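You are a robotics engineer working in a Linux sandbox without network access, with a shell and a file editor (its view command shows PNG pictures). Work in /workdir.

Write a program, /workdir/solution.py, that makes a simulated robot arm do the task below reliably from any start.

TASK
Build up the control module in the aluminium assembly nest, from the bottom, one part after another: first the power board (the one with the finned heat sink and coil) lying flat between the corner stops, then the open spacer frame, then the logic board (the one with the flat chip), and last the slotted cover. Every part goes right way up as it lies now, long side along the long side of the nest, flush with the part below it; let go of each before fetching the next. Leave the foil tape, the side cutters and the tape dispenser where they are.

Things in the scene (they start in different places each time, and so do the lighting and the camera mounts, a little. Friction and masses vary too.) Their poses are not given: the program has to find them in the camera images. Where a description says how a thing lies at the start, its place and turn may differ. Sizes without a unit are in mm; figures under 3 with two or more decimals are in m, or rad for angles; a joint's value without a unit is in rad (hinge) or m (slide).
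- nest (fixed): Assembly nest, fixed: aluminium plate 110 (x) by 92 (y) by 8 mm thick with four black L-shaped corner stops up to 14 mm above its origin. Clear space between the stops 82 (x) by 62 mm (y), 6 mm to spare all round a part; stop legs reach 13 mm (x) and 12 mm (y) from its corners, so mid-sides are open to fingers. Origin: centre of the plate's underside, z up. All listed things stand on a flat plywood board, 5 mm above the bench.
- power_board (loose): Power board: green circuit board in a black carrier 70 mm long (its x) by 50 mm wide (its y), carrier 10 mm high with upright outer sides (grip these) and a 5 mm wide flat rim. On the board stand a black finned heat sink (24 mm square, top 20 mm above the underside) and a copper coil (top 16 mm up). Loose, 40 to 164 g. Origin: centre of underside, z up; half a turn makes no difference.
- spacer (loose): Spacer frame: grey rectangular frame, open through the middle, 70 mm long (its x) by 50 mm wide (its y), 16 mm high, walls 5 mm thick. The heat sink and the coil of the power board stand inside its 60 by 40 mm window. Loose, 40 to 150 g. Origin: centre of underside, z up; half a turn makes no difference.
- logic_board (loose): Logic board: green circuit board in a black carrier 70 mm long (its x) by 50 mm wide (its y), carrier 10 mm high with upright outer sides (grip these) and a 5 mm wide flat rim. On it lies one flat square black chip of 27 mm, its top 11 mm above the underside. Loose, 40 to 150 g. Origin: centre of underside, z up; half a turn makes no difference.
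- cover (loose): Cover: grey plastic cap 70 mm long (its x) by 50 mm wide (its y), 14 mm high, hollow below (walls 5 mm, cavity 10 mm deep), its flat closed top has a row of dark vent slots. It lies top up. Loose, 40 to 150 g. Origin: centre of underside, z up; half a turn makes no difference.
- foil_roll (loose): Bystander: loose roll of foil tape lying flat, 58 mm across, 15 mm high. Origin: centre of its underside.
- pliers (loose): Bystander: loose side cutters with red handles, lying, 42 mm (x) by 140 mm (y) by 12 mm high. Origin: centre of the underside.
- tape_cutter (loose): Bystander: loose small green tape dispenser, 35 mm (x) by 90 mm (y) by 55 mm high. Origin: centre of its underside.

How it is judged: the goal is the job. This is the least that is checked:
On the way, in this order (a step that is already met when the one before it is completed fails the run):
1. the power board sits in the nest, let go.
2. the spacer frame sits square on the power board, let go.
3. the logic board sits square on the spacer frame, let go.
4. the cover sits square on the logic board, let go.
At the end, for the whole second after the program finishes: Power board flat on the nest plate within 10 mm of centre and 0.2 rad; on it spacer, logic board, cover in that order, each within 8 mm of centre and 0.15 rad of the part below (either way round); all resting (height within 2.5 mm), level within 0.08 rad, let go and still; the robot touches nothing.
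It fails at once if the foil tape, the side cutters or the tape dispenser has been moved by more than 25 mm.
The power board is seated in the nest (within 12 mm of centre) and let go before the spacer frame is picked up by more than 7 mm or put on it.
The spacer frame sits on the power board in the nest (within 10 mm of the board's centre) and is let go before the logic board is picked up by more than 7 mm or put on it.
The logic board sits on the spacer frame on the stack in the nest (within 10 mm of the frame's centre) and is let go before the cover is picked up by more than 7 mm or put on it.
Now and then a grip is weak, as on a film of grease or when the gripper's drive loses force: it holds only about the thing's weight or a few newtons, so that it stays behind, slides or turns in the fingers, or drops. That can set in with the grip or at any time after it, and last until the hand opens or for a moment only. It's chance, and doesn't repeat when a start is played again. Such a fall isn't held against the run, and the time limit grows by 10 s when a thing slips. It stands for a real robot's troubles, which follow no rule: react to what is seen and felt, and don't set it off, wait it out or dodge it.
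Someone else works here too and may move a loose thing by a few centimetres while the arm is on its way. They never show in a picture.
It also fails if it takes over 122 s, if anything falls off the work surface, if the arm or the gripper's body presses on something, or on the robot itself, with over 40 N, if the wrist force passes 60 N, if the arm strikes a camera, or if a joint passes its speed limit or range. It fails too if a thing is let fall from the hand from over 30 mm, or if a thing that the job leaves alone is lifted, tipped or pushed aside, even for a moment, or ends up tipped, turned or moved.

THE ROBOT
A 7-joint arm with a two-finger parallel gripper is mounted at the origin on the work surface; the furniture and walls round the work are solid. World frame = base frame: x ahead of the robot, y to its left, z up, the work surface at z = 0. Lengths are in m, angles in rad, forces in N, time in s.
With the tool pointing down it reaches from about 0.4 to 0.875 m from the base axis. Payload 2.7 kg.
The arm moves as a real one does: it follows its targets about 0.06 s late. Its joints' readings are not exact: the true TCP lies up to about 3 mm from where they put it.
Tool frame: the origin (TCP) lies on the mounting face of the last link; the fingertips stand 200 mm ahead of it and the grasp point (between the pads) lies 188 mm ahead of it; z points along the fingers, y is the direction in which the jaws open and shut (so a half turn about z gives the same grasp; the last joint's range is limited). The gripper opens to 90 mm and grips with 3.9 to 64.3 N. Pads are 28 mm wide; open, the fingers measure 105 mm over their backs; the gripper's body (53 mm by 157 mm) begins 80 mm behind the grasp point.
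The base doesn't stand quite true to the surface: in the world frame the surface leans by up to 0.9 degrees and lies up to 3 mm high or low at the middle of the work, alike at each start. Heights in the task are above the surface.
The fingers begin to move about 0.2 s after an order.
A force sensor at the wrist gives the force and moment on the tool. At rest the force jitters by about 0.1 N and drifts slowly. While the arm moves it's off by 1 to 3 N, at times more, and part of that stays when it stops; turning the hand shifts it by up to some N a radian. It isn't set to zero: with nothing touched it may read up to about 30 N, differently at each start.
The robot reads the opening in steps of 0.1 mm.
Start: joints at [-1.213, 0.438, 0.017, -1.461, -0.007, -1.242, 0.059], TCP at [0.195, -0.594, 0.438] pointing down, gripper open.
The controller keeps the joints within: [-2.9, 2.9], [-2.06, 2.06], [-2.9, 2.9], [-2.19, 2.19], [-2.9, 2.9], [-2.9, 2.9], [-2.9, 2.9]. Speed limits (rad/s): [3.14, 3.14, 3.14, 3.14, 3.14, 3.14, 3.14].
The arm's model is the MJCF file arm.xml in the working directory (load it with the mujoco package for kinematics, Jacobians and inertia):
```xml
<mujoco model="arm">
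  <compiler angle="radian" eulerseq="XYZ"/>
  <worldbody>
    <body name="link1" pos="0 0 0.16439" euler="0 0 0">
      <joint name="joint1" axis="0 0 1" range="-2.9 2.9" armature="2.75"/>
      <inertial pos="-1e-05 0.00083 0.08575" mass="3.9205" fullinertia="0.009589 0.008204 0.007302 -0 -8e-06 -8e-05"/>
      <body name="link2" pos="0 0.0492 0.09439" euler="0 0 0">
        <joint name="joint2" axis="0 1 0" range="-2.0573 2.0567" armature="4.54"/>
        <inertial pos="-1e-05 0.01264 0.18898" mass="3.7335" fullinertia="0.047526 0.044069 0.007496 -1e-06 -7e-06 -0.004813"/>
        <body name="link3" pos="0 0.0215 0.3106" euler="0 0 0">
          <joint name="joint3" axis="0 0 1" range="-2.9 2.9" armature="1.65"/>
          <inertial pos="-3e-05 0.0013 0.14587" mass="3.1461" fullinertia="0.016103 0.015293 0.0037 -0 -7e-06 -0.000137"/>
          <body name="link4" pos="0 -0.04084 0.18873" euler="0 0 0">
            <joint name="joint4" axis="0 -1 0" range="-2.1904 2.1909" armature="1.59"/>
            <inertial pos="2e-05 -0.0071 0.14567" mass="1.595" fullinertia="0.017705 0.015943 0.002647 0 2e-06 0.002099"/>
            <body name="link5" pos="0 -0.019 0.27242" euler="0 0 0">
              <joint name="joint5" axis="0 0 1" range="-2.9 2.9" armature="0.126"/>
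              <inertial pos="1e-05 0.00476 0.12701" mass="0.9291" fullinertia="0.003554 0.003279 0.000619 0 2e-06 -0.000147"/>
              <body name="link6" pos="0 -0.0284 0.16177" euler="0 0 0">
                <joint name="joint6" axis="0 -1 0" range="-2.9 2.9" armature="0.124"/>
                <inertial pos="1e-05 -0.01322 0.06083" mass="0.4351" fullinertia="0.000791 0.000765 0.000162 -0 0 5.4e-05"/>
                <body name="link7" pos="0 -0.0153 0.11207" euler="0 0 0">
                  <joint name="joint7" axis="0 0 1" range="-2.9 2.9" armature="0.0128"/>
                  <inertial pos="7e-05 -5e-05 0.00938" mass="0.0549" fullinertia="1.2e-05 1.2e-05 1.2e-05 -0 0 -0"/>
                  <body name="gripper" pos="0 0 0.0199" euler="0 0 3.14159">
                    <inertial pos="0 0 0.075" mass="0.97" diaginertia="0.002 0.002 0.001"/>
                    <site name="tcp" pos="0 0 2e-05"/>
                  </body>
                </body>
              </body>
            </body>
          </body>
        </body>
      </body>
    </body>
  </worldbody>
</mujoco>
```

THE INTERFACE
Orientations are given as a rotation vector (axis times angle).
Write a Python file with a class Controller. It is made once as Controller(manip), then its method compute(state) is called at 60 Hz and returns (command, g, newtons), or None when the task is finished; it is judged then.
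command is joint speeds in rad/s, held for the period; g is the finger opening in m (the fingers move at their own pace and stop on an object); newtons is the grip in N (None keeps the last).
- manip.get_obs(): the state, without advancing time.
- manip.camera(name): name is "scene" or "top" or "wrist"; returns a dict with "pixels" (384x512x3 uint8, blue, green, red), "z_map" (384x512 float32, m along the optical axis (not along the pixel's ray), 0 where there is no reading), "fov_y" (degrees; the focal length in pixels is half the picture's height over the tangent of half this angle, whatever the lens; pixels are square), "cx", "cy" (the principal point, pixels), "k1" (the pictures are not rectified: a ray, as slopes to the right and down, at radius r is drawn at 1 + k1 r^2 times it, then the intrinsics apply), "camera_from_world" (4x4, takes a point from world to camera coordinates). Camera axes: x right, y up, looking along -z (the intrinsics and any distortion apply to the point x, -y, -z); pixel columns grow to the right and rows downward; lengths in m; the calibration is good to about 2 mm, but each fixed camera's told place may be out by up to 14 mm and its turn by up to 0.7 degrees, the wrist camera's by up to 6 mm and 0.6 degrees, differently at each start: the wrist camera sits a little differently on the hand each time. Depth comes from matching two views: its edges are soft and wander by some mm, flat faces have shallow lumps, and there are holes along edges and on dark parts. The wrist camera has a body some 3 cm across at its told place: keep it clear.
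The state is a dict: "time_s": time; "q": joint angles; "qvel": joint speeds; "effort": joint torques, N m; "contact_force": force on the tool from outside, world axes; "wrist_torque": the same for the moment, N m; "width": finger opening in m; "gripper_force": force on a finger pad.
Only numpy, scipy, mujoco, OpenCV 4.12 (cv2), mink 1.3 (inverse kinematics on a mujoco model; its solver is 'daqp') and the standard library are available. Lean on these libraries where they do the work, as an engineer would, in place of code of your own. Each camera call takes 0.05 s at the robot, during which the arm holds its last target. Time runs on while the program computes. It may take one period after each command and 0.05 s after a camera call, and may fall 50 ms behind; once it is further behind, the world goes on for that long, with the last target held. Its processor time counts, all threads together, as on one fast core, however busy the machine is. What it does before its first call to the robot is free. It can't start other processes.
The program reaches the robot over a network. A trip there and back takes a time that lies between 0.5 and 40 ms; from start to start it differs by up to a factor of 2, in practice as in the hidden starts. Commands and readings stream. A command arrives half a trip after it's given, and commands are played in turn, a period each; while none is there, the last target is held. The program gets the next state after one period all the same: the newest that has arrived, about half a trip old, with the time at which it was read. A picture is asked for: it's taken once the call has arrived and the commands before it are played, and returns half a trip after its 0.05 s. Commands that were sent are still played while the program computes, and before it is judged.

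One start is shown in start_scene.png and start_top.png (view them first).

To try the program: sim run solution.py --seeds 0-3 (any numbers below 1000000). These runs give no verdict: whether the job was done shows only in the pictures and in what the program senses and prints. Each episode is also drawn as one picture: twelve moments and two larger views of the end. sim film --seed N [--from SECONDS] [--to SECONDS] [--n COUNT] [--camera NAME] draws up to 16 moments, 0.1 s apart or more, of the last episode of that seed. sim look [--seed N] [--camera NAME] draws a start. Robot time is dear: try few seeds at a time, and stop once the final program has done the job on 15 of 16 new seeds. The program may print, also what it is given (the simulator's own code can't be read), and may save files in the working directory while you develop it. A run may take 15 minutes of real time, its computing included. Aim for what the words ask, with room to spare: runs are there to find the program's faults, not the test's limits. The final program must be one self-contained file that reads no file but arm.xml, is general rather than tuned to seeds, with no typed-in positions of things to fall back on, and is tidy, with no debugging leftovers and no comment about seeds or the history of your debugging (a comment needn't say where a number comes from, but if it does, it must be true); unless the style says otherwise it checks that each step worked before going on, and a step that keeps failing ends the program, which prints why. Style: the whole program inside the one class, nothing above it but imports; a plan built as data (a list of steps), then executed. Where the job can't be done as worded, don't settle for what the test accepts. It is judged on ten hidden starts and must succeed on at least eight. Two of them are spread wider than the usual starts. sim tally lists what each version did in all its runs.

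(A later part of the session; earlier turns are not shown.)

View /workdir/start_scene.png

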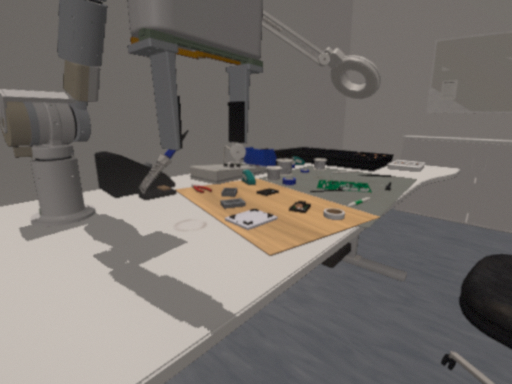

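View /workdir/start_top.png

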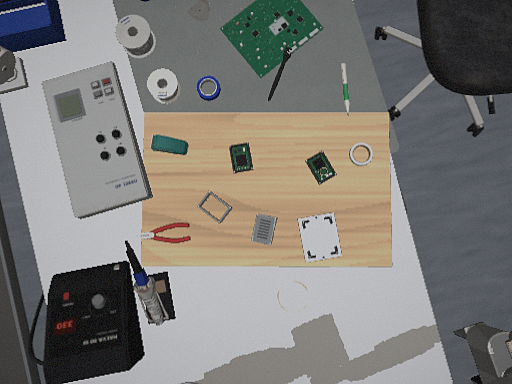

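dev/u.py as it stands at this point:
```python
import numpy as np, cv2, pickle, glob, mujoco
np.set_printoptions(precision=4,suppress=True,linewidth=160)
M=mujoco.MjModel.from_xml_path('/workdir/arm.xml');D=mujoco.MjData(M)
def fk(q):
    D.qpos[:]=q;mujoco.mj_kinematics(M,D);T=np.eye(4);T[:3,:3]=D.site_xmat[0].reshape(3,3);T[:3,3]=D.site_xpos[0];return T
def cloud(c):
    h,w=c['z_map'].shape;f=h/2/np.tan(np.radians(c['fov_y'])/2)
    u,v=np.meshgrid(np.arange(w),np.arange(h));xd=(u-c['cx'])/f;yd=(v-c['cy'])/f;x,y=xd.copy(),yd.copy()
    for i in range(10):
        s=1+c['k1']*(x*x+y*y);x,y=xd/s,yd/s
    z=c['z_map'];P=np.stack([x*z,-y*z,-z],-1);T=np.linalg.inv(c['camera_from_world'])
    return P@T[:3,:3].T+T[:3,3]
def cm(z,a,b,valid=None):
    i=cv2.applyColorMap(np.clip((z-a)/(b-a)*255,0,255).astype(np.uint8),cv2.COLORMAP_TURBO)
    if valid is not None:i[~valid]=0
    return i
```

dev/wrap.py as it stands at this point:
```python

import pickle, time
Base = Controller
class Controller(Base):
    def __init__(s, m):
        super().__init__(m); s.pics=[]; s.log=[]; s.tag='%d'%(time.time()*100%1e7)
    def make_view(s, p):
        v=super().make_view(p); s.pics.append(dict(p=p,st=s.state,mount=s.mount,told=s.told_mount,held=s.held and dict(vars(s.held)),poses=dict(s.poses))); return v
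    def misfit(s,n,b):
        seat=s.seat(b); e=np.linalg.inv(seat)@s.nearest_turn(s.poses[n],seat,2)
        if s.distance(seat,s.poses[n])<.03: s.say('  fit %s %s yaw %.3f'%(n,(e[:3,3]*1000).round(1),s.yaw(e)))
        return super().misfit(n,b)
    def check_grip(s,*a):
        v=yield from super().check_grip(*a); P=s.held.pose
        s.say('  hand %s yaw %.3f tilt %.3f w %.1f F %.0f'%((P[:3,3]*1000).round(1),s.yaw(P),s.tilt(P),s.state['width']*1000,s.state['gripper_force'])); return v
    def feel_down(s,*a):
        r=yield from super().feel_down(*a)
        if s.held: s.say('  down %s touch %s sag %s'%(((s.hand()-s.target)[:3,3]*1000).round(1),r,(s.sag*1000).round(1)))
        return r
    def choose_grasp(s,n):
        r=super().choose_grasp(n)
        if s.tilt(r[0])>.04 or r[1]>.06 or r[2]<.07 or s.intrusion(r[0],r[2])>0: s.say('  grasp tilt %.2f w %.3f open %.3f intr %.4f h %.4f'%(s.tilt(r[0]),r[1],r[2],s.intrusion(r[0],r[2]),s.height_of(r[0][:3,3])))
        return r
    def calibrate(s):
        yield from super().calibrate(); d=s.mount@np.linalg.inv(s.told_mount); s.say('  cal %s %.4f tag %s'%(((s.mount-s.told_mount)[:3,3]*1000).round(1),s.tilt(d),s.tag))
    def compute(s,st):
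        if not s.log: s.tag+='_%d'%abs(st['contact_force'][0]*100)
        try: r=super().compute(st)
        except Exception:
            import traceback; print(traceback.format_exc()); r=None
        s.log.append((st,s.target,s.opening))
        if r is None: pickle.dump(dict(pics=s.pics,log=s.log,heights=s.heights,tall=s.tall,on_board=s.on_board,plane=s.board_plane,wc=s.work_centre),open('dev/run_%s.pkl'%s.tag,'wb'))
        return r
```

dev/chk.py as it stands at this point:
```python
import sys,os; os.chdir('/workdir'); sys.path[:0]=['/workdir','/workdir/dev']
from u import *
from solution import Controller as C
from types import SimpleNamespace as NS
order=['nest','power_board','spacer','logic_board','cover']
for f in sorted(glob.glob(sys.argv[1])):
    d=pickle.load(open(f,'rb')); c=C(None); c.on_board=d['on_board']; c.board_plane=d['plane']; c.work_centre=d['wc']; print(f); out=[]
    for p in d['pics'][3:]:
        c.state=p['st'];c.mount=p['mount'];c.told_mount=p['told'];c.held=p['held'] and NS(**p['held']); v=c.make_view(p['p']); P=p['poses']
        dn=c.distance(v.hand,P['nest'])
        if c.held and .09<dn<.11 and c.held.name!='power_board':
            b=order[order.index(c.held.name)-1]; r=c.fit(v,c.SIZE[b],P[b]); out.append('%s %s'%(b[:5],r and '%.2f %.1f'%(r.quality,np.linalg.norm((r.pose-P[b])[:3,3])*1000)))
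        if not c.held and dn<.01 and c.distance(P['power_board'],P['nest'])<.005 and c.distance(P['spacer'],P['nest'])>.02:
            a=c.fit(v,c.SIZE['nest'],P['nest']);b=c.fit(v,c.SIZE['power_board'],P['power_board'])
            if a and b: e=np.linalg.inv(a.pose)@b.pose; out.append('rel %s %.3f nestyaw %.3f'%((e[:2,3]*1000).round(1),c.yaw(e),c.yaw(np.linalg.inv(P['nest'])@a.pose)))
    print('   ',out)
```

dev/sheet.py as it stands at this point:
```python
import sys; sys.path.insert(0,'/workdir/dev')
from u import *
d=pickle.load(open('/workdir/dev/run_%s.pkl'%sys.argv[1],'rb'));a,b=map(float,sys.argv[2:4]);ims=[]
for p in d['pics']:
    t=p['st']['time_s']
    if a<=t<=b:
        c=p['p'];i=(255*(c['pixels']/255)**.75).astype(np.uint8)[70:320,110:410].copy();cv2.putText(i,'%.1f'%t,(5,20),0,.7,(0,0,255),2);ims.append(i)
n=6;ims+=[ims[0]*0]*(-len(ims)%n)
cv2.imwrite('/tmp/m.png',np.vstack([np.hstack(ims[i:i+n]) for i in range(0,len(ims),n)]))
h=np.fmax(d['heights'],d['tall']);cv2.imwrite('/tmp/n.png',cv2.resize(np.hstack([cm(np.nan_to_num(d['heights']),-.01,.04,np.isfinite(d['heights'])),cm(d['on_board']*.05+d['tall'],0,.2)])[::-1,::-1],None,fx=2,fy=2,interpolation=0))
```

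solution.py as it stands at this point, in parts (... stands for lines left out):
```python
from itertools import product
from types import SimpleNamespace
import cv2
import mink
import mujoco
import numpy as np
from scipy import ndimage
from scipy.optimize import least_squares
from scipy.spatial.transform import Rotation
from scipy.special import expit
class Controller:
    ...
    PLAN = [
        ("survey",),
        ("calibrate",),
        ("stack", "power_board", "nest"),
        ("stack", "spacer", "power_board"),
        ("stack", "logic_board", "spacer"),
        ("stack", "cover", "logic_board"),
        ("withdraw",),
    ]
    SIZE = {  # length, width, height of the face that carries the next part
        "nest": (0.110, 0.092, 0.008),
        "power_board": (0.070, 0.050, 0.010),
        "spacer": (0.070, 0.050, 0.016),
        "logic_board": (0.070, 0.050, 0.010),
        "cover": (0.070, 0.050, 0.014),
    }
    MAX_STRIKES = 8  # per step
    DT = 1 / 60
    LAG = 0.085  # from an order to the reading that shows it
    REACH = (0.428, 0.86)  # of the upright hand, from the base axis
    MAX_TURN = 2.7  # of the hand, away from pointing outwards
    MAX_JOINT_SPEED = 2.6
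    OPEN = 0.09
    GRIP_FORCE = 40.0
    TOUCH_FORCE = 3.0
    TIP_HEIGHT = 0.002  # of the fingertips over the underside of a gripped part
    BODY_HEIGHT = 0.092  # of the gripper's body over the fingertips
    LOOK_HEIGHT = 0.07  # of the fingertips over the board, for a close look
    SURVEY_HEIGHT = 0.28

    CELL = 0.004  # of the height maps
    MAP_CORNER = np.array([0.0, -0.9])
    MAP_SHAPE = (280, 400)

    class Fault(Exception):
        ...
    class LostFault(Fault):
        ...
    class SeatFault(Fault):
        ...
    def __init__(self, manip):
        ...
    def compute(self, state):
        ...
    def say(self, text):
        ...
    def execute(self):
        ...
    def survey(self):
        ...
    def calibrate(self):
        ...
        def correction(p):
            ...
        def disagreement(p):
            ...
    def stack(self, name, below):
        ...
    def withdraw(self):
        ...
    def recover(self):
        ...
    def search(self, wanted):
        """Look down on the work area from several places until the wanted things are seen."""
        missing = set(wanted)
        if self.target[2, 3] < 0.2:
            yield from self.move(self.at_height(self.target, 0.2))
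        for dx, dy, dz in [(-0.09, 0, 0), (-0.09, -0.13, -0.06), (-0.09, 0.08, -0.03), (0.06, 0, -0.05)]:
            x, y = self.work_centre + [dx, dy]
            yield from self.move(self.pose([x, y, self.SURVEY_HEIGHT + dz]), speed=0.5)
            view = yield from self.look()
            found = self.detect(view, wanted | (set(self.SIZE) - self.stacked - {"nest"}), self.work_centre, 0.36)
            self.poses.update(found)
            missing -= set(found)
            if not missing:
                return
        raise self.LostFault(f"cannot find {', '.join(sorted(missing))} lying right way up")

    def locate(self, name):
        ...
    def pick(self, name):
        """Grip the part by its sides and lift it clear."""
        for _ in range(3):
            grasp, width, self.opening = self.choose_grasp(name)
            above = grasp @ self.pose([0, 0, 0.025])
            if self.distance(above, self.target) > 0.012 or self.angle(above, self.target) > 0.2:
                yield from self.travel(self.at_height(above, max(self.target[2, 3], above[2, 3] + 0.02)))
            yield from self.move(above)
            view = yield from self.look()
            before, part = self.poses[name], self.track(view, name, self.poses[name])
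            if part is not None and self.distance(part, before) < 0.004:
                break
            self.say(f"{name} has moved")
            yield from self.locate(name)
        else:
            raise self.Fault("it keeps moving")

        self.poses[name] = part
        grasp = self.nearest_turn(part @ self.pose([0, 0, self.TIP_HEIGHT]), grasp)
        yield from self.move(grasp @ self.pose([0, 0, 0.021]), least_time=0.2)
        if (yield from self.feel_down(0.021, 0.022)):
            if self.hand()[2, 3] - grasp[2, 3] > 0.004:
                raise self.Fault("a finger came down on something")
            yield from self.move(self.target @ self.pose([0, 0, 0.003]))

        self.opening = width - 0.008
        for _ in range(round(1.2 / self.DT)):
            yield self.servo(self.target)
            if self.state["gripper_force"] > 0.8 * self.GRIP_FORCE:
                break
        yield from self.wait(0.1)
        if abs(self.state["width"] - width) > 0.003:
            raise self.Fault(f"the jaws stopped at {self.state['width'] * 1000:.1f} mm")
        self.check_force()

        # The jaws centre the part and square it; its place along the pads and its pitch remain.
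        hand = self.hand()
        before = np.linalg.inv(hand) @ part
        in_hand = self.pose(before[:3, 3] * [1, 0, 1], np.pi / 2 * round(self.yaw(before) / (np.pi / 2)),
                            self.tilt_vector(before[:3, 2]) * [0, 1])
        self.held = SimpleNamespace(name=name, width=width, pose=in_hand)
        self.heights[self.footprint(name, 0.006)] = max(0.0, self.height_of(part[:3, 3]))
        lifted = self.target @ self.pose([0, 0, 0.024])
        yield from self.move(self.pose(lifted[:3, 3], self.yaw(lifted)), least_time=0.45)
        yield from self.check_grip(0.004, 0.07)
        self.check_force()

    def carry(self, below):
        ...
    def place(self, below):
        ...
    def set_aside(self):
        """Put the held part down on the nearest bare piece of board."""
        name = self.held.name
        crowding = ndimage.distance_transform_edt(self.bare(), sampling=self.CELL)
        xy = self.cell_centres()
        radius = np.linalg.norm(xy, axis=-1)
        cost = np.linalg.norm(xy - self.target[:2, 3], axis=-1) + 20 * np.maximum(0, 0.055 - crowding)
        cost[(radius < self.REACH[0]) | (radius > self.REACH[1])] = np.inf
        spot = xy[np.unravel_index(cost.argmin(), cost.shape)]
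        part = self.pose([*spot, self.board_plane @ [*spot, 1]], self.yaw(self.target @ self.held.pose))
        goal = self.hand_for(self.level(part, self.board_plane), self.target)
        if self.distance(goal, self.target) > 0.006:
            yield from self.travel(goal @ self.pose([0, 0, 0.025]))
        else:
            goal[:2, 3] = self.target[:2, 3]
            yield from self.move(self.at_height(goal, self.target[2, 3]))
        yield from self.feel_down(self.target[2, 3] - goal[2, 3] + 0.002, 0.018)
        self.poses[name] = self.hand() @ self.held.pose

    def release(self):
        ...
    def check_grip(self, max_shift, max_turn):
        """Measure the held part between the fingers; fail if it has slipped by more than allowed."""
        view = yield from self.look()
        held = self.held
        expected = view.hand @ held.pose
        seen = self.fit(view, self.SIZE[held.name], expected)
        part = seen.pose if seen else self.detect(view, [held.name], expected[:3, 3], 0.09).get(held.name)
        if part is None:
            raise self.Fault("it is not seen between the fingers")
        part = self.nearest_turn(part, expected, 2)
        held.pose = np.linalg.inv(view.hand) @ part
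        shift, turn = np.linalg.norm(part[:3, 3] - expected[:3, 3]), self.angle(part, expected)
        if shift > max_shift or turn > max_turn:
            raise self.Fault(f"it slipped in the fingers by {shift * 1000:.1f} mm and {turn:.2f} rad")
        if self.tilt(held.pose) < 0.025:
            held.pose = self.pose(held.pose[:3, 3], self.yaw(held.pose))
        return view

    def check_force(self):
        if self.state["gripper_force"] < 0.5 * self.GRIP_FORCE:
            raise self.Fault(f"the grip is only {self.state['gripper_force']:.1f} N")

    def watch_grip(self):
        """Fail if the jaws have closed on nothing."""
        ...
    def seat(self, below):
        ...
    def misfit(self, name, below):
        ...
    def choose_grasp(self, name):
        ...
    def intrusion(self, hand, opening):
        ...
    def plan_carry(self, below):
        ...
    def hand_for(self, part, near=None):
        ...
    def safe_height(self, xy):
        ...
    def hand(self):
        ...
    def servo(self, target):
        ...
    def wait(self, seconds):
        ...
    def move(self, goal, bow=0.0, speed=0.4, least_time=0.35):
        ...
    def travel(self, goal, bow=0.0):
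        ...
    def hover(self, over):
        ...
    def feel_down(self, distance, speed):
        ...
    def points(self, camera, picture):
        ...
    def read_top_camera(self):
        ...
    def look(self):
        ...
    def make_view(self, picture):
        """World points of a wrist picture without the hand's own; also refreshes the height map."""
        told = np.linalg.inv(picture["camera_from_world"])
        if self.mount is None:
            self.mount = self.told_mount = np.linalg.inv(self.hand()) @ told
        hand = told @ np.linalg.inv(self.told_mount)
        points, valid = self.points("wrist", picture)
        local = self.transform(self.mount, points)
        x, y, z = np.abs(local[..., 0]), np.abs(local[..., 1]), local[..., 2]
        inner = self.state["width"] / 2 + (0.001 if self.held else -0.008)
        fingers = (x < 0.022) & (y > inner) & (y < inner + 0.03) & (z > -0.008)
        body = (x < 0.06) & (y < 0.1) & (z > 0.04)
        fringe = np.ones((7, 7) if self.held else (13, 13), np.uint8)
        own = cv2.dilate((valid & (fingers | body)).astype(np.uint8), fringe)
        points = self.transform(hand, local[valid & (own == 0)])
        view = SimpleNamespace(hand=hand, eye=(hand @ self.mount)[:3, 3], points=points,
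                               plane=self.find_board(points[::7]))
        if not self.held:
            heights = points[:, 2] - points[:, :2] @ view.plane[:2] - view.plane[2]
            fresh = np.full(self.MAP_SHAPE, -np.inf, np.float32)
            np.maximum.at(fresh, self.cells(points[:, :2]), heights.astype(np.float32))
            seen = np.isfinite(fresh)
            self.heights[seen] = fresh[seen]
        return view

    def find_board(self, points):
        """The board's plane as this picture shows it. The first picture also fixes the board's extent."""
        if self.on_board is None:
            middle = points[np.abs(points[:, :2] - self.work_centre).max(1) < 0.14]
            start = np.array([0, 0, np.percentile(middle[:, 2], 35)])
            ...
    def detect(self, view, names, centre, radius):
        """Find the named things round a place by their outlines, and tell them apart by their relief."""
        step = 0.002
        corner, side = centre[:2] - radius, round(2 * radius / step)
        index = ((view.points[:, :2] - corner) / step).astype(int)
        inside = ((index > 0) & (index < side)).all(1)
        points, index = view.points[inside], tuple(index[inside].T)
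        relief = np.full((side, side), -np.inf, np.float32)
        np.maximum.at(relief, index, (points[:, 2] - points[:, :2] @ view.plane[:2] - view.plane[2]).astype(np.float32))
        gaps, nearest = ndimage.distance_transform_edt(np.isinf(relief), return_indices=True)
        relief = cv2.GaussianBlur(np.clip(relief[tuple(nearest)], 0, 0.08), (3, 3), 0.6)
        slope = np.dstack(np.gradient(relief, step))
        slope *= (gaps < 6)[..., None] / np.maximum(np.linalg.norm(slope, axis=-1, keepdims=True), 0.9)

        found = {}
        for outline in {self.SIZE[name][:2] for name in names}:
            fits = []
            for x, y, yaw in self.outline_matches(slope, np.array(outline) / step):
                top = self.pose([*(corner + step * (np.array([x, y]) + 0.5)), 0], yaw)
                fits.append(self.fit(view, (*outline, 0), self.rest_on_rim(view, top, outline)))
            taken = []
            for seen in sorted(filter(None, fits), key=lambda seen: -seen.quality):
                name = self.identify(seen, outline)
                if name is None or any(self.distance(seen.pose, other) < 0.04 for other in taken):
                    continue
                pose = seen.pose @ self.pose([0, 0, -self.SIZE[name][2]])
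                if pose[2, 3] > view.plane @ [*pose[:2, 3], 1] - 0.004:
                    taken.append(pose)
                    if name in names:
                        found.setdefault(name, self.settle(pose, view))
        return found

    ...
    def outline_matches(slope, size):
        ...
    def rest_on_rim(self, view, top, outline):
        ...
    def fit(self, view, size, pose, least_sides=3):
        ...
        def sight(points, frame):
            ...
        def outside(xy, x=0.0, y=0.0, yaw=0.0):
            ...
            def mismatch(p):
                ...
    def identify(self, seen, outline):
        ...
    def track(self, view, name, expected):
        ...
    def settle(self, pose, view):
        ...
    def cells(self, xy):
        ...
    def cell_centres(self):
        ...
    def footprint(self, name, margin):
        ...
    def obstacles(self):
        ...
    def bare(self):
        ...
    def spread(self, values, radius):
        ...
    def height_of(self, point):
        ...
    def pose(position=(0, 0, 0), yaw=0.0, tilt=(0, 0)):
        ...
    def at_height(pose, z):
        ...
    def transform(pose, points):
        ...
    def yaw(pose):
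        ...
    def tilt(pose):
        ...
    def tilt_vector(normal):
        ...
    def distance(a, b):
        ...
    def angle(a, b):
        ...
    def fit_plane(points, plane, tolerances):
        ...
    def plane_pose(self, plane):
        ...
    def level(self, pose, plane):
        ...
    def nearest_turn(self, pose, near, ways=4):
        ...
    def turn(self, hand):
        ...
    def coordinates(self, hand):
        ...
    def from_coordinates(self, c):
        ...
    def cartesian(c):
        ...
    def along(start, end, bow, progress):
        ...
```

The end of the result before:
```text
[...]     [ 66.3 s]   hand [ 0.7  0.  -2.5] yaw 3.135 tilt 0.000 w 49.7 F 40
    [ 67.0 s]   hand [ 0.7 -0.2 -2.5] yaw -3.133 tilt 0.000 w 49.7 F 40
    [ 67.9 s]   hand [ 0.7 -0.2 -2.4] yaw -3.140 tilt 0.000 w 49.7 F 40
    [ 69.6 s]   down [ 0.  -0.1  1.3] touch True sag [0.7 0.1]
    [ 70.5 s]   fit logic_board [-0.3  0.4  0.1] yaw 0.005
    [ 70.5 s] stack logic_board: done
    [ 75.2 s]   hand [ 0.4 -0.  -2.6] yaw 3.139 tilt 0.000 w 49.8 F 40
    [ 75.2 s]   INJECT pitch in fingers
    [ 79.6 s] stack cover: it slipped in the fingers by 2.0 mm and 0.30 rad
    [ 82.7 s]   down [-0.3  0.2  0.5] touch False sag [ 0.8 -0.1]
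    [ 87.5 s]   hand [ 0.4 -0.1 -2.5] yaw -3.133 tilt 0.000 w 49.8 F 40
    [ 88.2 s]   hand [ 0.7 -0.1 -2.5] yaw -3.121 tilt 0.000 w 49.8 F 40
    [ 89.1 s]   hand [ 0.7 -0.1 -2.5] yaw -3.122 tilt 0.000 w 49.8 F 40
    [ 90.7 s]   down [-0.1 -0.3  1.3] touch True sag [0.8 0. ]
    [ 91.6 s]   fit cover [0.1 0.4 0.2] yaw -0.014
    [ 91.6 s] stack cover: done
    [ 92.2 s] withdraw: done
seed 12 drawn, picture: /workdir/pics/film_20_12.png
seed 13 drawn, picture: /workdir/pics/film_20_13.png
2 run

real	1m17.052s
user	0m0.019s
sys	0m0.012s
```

```bash
cd /workdir; rm dev/run_21985*.pkl; python - <<'E'
s=open('solution.py').read()
def rep(a,b,n=1):
    global s
    assert s.count(a)==n,(a,s.count(a))
    s=s.replace(a,b)
i=s.index("        # The jaws centre the part"); j=s.index("        self.heights[self.footprint")
s=s[:i]+'''        in_hand = self.squared(np.linalg.inv(self.hand()) @ part)
        in_hand[1, 3] = 0.0  # the jaws have centred it
        self.held = SimpleNamespace(name=name, width=width, pose=in_hand)
'''+s[j:]
rep("held.pose = np.linalg.inv(view.hand) @ part\n","held.pose = self.squared(np.linalg.inv(view.hand) @ part)\n")
rep('''        if self.tilt(held.pose) < 0.025:
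            held.pose = self.pose(held.pose[:3, 3], self.yaw(held.pose))
        return view
''','''        return view

    def squared(self, in_hand):
        """A pose in the hand as flat jaws allow it: square to them, pitched only if clearly so."""
        pitch = self.tilt_vector(in_hand[:3, 2])[1]
        quarters = round(self.yaw(in_hand) / (np.pi / 2))
        return self.pose(in_hand[:3, 3], quarters * np.pi / 2, [0, pitch if abs(pitch) > 0.025 else 0])
''')
open('solution.py','w').write(s)
w=open('dev/wrap.py').read()
w=w.replace("s.pics.append(dict(p=p,","s.pics.append(dict(p=dict(p,pixels=p['pixels'] if len(s.pics)<38 else None),").replace("pics=s.pics,","pics=s.pics[:38],")
open('dev/wrap.py','w').write(w)
E
cat > dev/sv.py <<'E'

import pickle
Base=Controller
class Controller(Base):
    def execute(s):
        s.ik.update(s.state['q']); s.target=s.hand(); s.read_top_camera(); tag=abs(s.state['contact_force'][0]*1e4)
        x,y=s.work_centre+[-.09,0]
        yield from s.move(s.pose([x,y,s.SURVEY_HEIGHT]),speed=.5); yield from s.wait(.2)
        pickle.dump((s.manip.camera('wrist'),s.state,s.work_centre),open('dev/sv_%d.pkl'%tag,'wb')); print('sv_%d'%tag)
E
cat solution.py dev/sv.py > dev/t3.py; sim run dev/t3.py --seeds 13-32 | grep -E 'sv_|^seed.*ran' | paste - - | awk '{print $2,$NF}' > dev/svlist
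cat > dev/svchk.py <<'E'
import sys,os; os.chdir('/workdir'); sys.path[:0]=['/workdir','/workdir/dev']
from u import *
from solution import Controller as C
ims=[]
for l in open('dev/svlist'):
    seed,t=l.split(); p,st,wc=pickle.load(open('dev/%s.pkl'%t,'rb')); c=C(None); c.state=st; c.work_centre=wc; v=c.make_view(p); L=[]
    idf=c.identify
    def ident(s,o):
        r=idf(s,o); L.append('%s q%.1f %s'%(str(r)[:3],s.quality,' '.join('%d'%x for x in 100*np.histogram(s.relief,[-1,-.008,-.0017,.0035,1])[0]/max(1,len(s.relief))))); return r
    c.identify=ident
    d=c.detect(v,set(c.SIZE),wc,.36); print(seed,'MISSING' if len(d)<5 else '',set(c.SIZE)-set(d) or '',sorted(L),'r %.3f %.3f'%(min(np.hypot(*P[:2,3]) for P in d.values()),max(np.hypot(*P[:2,3]) for P in d.values())))
    i=p['pixels'][:300].copy();cv2.putText(i,seed,(5,20),0,.7,(0,0,255),2);ims.append(i)
cv2.imwrite('/tmp/m.png',np.vstack([np.hstack(ims[i:i+4]) for i in range(0,20,4)]))
E
python dev/svchk.py
```

View /tmp/m.png

```text
13: MISSING {'spacer'} ['cov q3.9 0 1 98 0', 'log q3.8 0 24 70 4', 'nes q3.9 0 0 89 10', 'pow q3.9 0 16 48 34'] r 0.504 0.649
14:   ['cov q3.6 0 1 98 0', 'log q4.0 0 37 62 0', 'nes q3.8 0 1 88 9', 'pow q3.9 0 28 39 32', 'spa q3.6 98 1 0 0'] r 0.528 0.689
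15:   ['cov q3.6 0 0 99 0', 'log q3.7 0 31 65 3', 'nes q3.7 0 0 88 11', 'pow q4.0 0 32 37 30', 'spa q3.5 96 3 0 0'] r 0.525 0.657
16:   ['cov q3.7 0 0 98 1', 'log q4.0 0 30 67 1', 'nes q3.7 0 0 89 10', 'pow q2.9 0 28 33 38', 'spa q3.7 99 0 0 0'] r 0.468 0.712
17:   ['cov q3.7 0 0 99 0', 'log q3.9 0 37 60 1', 'nes q2.9 0 0 91 7', 'pow q2.6 3 1 43 51', 'pow q3.8 0 24 45 29', 'spa q3.8 99 0 0 0'] r 0.518 0.682
18:   ['cov q3.7 0 0 99 0', 'log q3.9 0 32 65 2', 'nes q3.9 0 0 88 11', 'pow q4.0 0 26 45 27', 'spa q3.8 98 1 0 0'] r 0.436 0.668
19:   ['cov q3.9 0 0 99 0', 'log q4.0 0 26 71 2', 'nes q3.9 0 0 90 9', 'pow q3.9 0 16 47 36', 'spa q3.4 97 1 0 0'] r 0.456 0.663
20:   ['cov q3.8 0 0 99 0', 'log q4.0 0 40 59 0', 'nes q3.8 0 0 85 14', 'pow q3.5 0 24 44 31', 'spa q3.8 95 4 0 0'] r 0.424 0.686
21:   ['cov q3.7 0 0 99 0', 'log q3.8 0 29 66 4', 'nes q3.8 0 0 89 9', 'pow q3.9 0 32 36 30', 'spa q3.7 96 3 0 0'] r 0.470 0.669
22:   ['cov q3.6 0 0 99 0', 'log q3.9 0 27 68 3', 'nes q3.7 0 0 89 9', 'pow q3.9 0 20 47 32', 'spa q3.6 99 0 0 0'] r 0.463 0.710
23:   ['cov q3.6 0 0 99 0', 'log q3.9 0 45 54 0', 'nes q3.8 0 0 89 10', 'pow q3.8 0 26 46 27', 'spa q3.7 96 3 0 0'] r 0.517 0.693
24:   ['cov q3.7 0 1 98 0', 'log q3.8 0 44 53 1', 'nes q2.9 0 2 85 12', 'pow q3.9 0 20 50 29', 'spa q3.6 100 0 0 0'] r 0.444 0.708
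25:   ['cov q3.7 0 0 99 0', 'log q3.9 0 38 59 2', 'nes q3.0 0 0 93 6', 'pow q3.8 0 27 44 27', 'spa q3.6 96 3 0 0'] r 0.481 0.688
26:   ['cov q3.9 0 1 98 0', 'log q3.9 0 28 69 1', 'nes q3.8 0 0 89 9', 'pow q3.7 0 28 39 32', 'spa q3.4 98 1 0 0'] r 0.504 0.705
27:   ['cov q3.6 0 0 98 1', 'log q4.0 0 34 63 2', 'nes q3.9 0 0 90 8', 'pow q2.2 0 9 71 19', 'pow q3.9 0 21 44 34', 'spa q3.4 98 1 0 0'] r 0.481 0.693
28:   ['cov q3.5 0 0 98 1', 'log q3.7 0 36 59 4', 'nes q3.8 0 0 89 10', 'pow q2.2 0 0 29 69', 'pow q4.0 0 26 41 32', 'spa q3.6 95 4 0 0'] r 0.456 0.637
29:   ['cov q3.9 0 1 98 0', 'log q3.9 0 39 60 0', 'nes q3.9 0 0 87 12', 'pow q3.9 0 18 47 34', 'spa q3.8 97 2 0 0'] r 0.525 0.650
30:   ['cov q3.6 0 0 99 0', 'log q2.3 0 31 63 5', 'log q3.5 0 35 62 2', 'nes q3.9 0 0 89 10', 'pow q4.0 0 16 48 34', 'spa q3.6 94 5 0 0'] r 0.437 0.680
31:   ['cov q3.8 0 0 99 0', 'log q3.9 0 42 55 1', 'nes q3.9 0 1 90 8', 'pow q3.9 0 21 46 31', 'spa q3.7 100 0 0 0'] r 0.551 0.703
32:   ['cov q3.8 0 0 99 0', 'log q4.0 0 35 63 0', 'nes q3.9 0 0 89 9', 'pow q3.9 0 21 44 34', 'spa q3.7 97 2 0 0'] r 0.522 0.676
```

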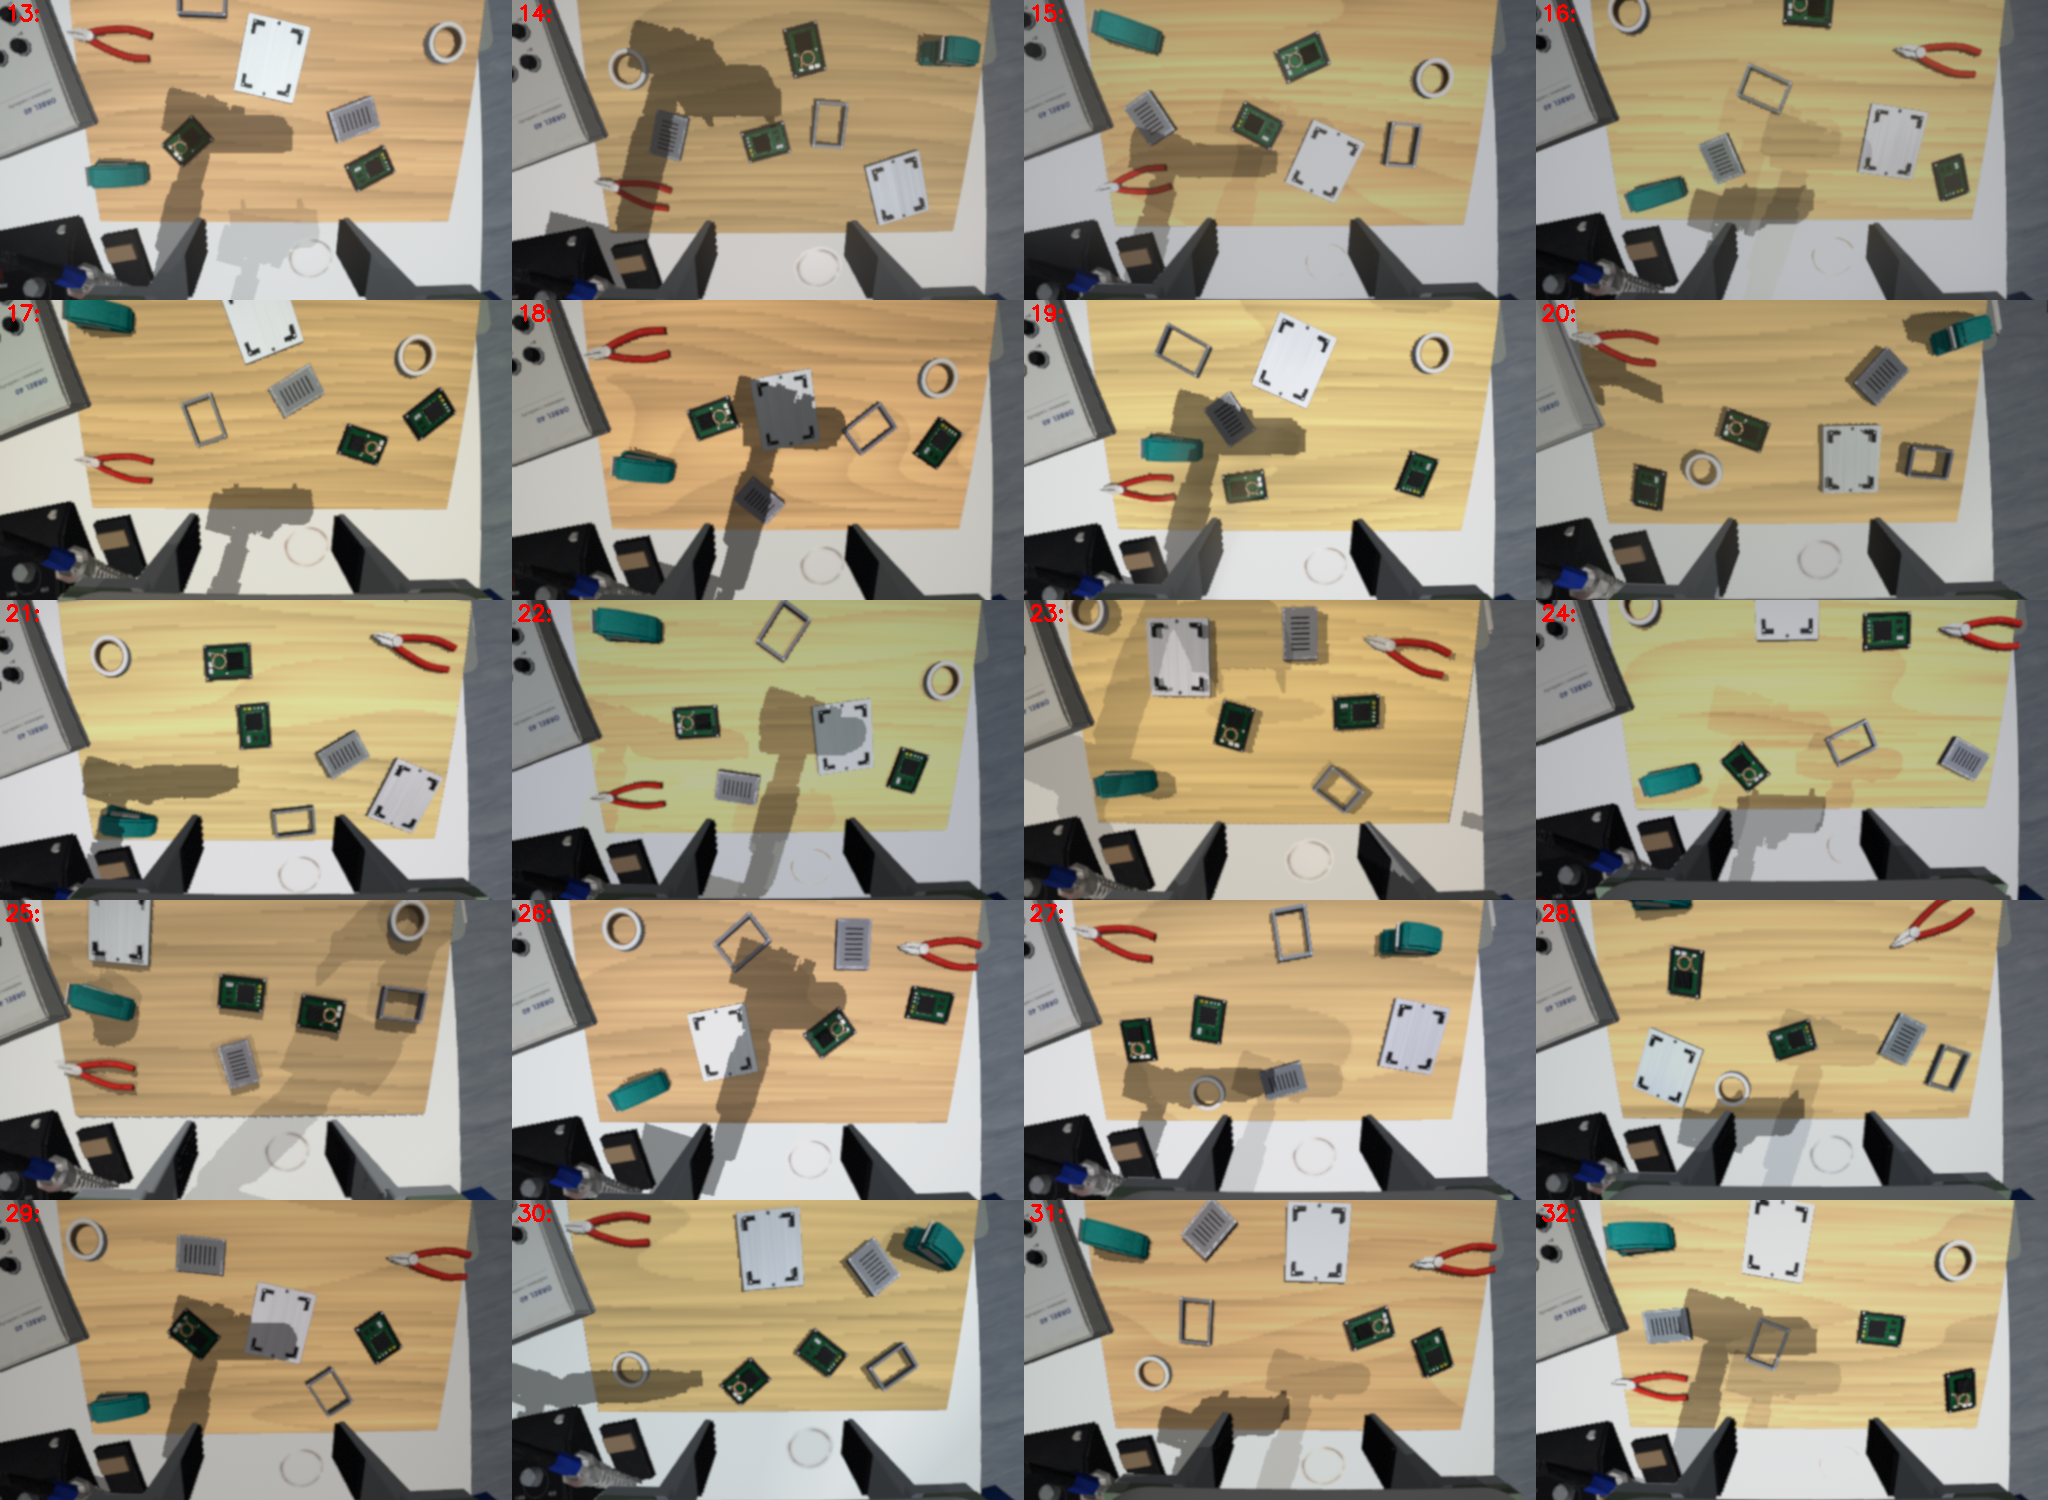

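```bash
cd /workdir; python - <<'E'
s=open('solution.py').read()
def rep(a,b,n=1):
    global s
    assert s.count(a)==n,(a,s.count(a))
    s=s.replace(a,b)
rep("[(-0.09, 0, 0), (-0.09, -0.13, -0.06), (-0.09, 0.08, -0.03), (0.06, 0, -0.05)]","[(-0.05, 0, 0), (0.04, 0, -0.04), (-0.1, -0.13, -0.06), (-0.1, 0.08, -0.04)]")
rep("SURVEY_HEIGHT = 0.28","SURVEY_HEIGHT = 0.295")
rep("if name is None or any(self.distance(seen.pose, other) < 0.04 for other in taken):","if name is None or seen.quality < 2.45 or any(self.distance(seen.pose, p) < 0.04 for p in taken):")
rep("goal[2, 3] + 0.002, 0.018)","goal[2, 3] + 0.005, 0.018)")
open('solution.py','w').write(s)
E
cat solution.py dev/wrap.py > dev/dbg.py; for s in 19-21 25 28; do sim run dev/dbg.py --seeds $s | grep -vE 'down \[|drawn|hand \[.*tilt 0.000' ; done
```

```text
seed 19: ran (62.71 s, 1.87 s of it while the program computed)
  peaks (forces smoothed over 0.04 s; joint_speed as a share of its limit): {'wrist_N': 19.5, 'joint_speed': 0.69}
  printed:
    [  2.4 s] survey: done
    [  9.8 s]   cal [ 2.4 -1.7  0. ] 0.0059 tag 2217090_219
    [  9.8 s] calibrate: done
    [ 20.1 s]   fit power_board [-0.2  1.1 -0.3] yaw -0.002
    [ 20.1 s] stack power_board: done
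    [ 30.0 s]   fit spacer [0.1 0.8 0.1] yaw 0.000
    [ 30.0 s] stack spacer: done
    [ 34.9 s] stack logic_board: it slipped out of the fingers
    [ 44.2 s]   fit logic_board [-0.5  0.2 -0. ] yaw 0.004
    [ 44.2 s] stack logic_board: done
    [ 48.8 s] stack cover: the grip is only 13.3 N
    [ 60.7 s]   fit cover [-0.3  1.   0.2] yaw -0.013
    [ 60.7 s] stack cover: done
    [ 61.3 s] withdraw: done
seed 20: ran (68.75 s, 2.02 s of it while the program computed)
  peaks (forces smoothed over 0.04 s; joint_speed as a share of its limit): {'wrist_N': 11.56, 'joint_speed': 0.69}; upsets: ['power_board was moved 26 mm at 3.6 s']
  printed:
    [  2.2 s] survey: done
    [ 10.0 s]   cal [-1.4  2.  -2.8] 0.0080 tag 2217098_554
    [ 10.0 s] calibrate: done
    [ 10.0 s]   grasp tilt 0.00 w 0.070 open 0.090 intr 0.0020 h 0.0053
    [ 11.1 s]   grasp tilt 0.01 w 0.070 open 0.090 intr 0.0000 h 0.0013
    [ 11.9 s]   grasp tilt 0.01 w 0.070 open 0.090 intr 0.0000 h 0.0014
    [ 15.2 s] stack power_board: it slipped out of the fingers
    [ 15.8 s]   grasp tilt 0.01 w 0.070 open 0.090 intr 0.0000 h 0.0014
    [ 24.5 s]   fit power_board [-0.3  0.1 -0.4] yaw -0.013
    [ 24.5 s] stack power_board: done
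    [ 34.5 s]   fit spacer [ 0.3 -0.8 -0.1] yaw -0.008
    [ 34.5 s] stack spacer: done
    [ 34.5 s]   grasp tilt 0.00 w 0.050 open 0.078 intr 0.1189 h 0.0053
    [ 37.6 s]   grasp tilt 0.01 w 0.050 open 0.078 intr 0.1209 h 0.0009
    [ 48.7 s]   fit logic_board [0.3 0.3 0.1] yaw 0.001
    [ 48.7 s] stack logic_board: done
    [ 55.2 s] stack cover: the grip is only 11.2 N
    [ 66.8 s]   fit cover [0.  0.1 0.2] yaw -0.005
    [ 66.8 s] stack cover: done
    [ 67.4 s] withdraw: done
seed 21: ran (54.03 s, 1.62 s of it while the program computed)
  peaks (forces smoothed over 0.04 s; joint_speed as a share of its limit): {'wrist_N': 9.13, 'joint_speed': 0.7}
  printed:
    [  2.4 s] survey: done
    [ 10.3 s]   cal [-1.9  0.6 -1.3] 0.0050 tag 2217096_335
    [ 10.3 s] calibrate: done
    [ 21.9 s]   fit power_board [ 0.   0.1 -0.4] yaw -0.007
    [ 21.9 s] stack power_board: done
    [ 32.0 s]   fit spacer [-0.1  0.  -0.1] yaw -0.001
    [ 32.0 s] stack spacer: done
    [ 43.1 s]   fit logic_board [0.2 0.6 0.1] yaw -0.003
    [ 43.1 s] stack logic_board: done
    [ 52.0 s]   fit cover [-0.1  0.1  0.1] yaw -0.002
    [ 52.0 s] stack cover: done
    [ 52.6 s] withdraw: done
3 run
seed 25: ran (60.72 s, 1.83 s of it while the program computed)
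  peaks (forces smoothed over 0.04 s; joint_speed as a share of its limit): {'wrist_N': 7.85, 'joint_speed': 0.69}
  printed:
    [  2.2 s] survey: done
    [ 10.4 s]   cal [ 2.2 -1.3 -3.7] 0.0081 tag 2222615_58
    [ 10.4 s] calibrate: done
    [ 21.5 s]   fit power_board [ 0.2  1.1 -0.6] yaw -0.003
    [ 21.5 s] stack power_board: done
    [ 27.2 s] stack spacer: it slipped out of the fingers
    [ 38.3 s]   fit spacer [-0.1  0.7 -0.4] yaw -0.006
    [ 38.3 s] stack spacer: done
    [ 48.3 s]   fit logic_board [-0.5  0.4  0. ] yaw -0.002
    [ 48.3 s] stack logic_board: done
    [ 58.8 s]   fit cover [0.2 0.3 0.1] yaw -0.002
    [ 58.8 s] stack cover: done
    [ 59.4 s] withdraw: done
1 run
seed 28: ran (69.79 s, 2.12 s of it while the program computed)
  peaks (forces smoothed over 0.04 s; joint_speed as a share of its limit): {'wrist_N': 15.49, 'joint_speed': 0.7}
  printed:
    [  2.2 s] survey: done
    [ 11.5 s]   cal [-1.2 -0.9  3.8] 0.0079 tag 2227457_466
    [ 11.5 s] calibrate: done
    [ 24.5 s]   fit power_board [-0.7  0.4  0.3] yaw 0.001
    [ 24.5 s] stack power_board: done
    [ 40.4 s]   fit spacer [-0.1  0.5  0. ] yaw -0.001
    [ 40.4 s] stack spacer: done
    [ 53.9 s]   fit logic_board [0.2 0.5 0.1] yaw -0.004
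    [ 53.9 s] stack logic_board: done
    [ 67.8 s]   fit cover [-0.   1.1  0.2] yaw -0.005
    [ 67.8 s] stack cover: done
    [ 68.4 s] withdraw: done
1 run
```

```bash
cd /workdir; cat > dev/iron.py <<'E'
import sys,os; os.chdir('/workdir'); sys.path[:0]=['/workdir','/workdir/dev']
from u import *
from solution import Controller as C
from types import SimpleNamespace as NS
ims=[]
for tag in sys.argv[1:]:
    d=pickle.load(open('dev/run_%s.pkl'%tag,'rb')); c=C(None); c.on_board=d['on_board']; c.board_plane=d['plane']; c.work_centre=d['wc']; Q=[]
    for p in d['pics']:
        c.state=p['st'];c.mount=d['pics'][-1]['mount'];c.told_mount=p['told'];c.held=p['held'] and NS(**p['held']); v=c.make_view(p['p'])
        if not c.held: Q.append(v.points[(v.points[:,2]>.08)&(v.points[:,1]>.02)&(v.points[:,0]>.25)][::3])
    Q=np.vstack(Q); xy=c.cell_centres(); m=d['tall']>0; T=np.c_[xy[m],d['tall'][m]]
    for nm,P in(('wrist',Q),('top',T)):
        best=[]
        for st,H,g in d['log'][::4]:
            L=c.transform(np.linalg.inv(H),P)
            b=np.linalg.norm(np.maximum(0,np.c_[abs(L[:,0])-.0265,abs(L[:,1])-.0785,.092-L[:,2]]),axis=1).min()
            k=np.linalg.norm(L-c.mount[:3,3],axis=1).min()-.02; best.append((b,k,st['time_s']))
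        best=np.array(best); print(tag,nm,'body',best[best[:,0].argmin()],'cam',best[best[:,1].argmin()],'highest',P[P[:,2].argmax()])
    W=np.zeros(c.MAP_SHAPE);np.maximum.at(W,c.cells(Q[:,:2]),Q[:,2]);sl=np.s_[60:160,200:290]
    ims.append(cv2.resize(np.hstack([cm(a[sl],0,.22)[::-1,::-1] for a in (W,d['tall'],np.nan_to_num(c.heights))]),None,fx=4,fy=4,interpolation=0))
cv2.imwrite('/tmp/m.png',np.vstack(ims))
E
python dev/iron.py 2217098_554 2227457_466; sim film --seed 20 --from 36.5 --to 43 --n 6 --camera top;  sim film --seed 20 --from 36.5 --to 43 --n 6 --camera scene
```

View /tmp/m.png

```text
2217098_554 wrist body [ 0.0133  0.1325 37.7833] cam [ 0.0133  0.1076 38.7   ] highest [0.3953 0.0917 0.2094]
2217098_554 top body [ 0.013   0.1075 38.7   ] cam [ 0.0836  0.0986 51.8167] highest [0.386  0.09   0.2102]
2227457_466 wrist body [0.004  0.0703 9.4083] cam [ 0.0377  0.0134 23.3417] highest [0.4122 0.1061 0.2256]
2227457_466 top body [0.0268 0.1019 9.4083] cam [ 0.058   0.0343 23.3417] highest [0.39   0.122  0.2068]
picture: /workdir/pics/part_1_20.png
picture: /workdir/pics/part_2_20.png
```

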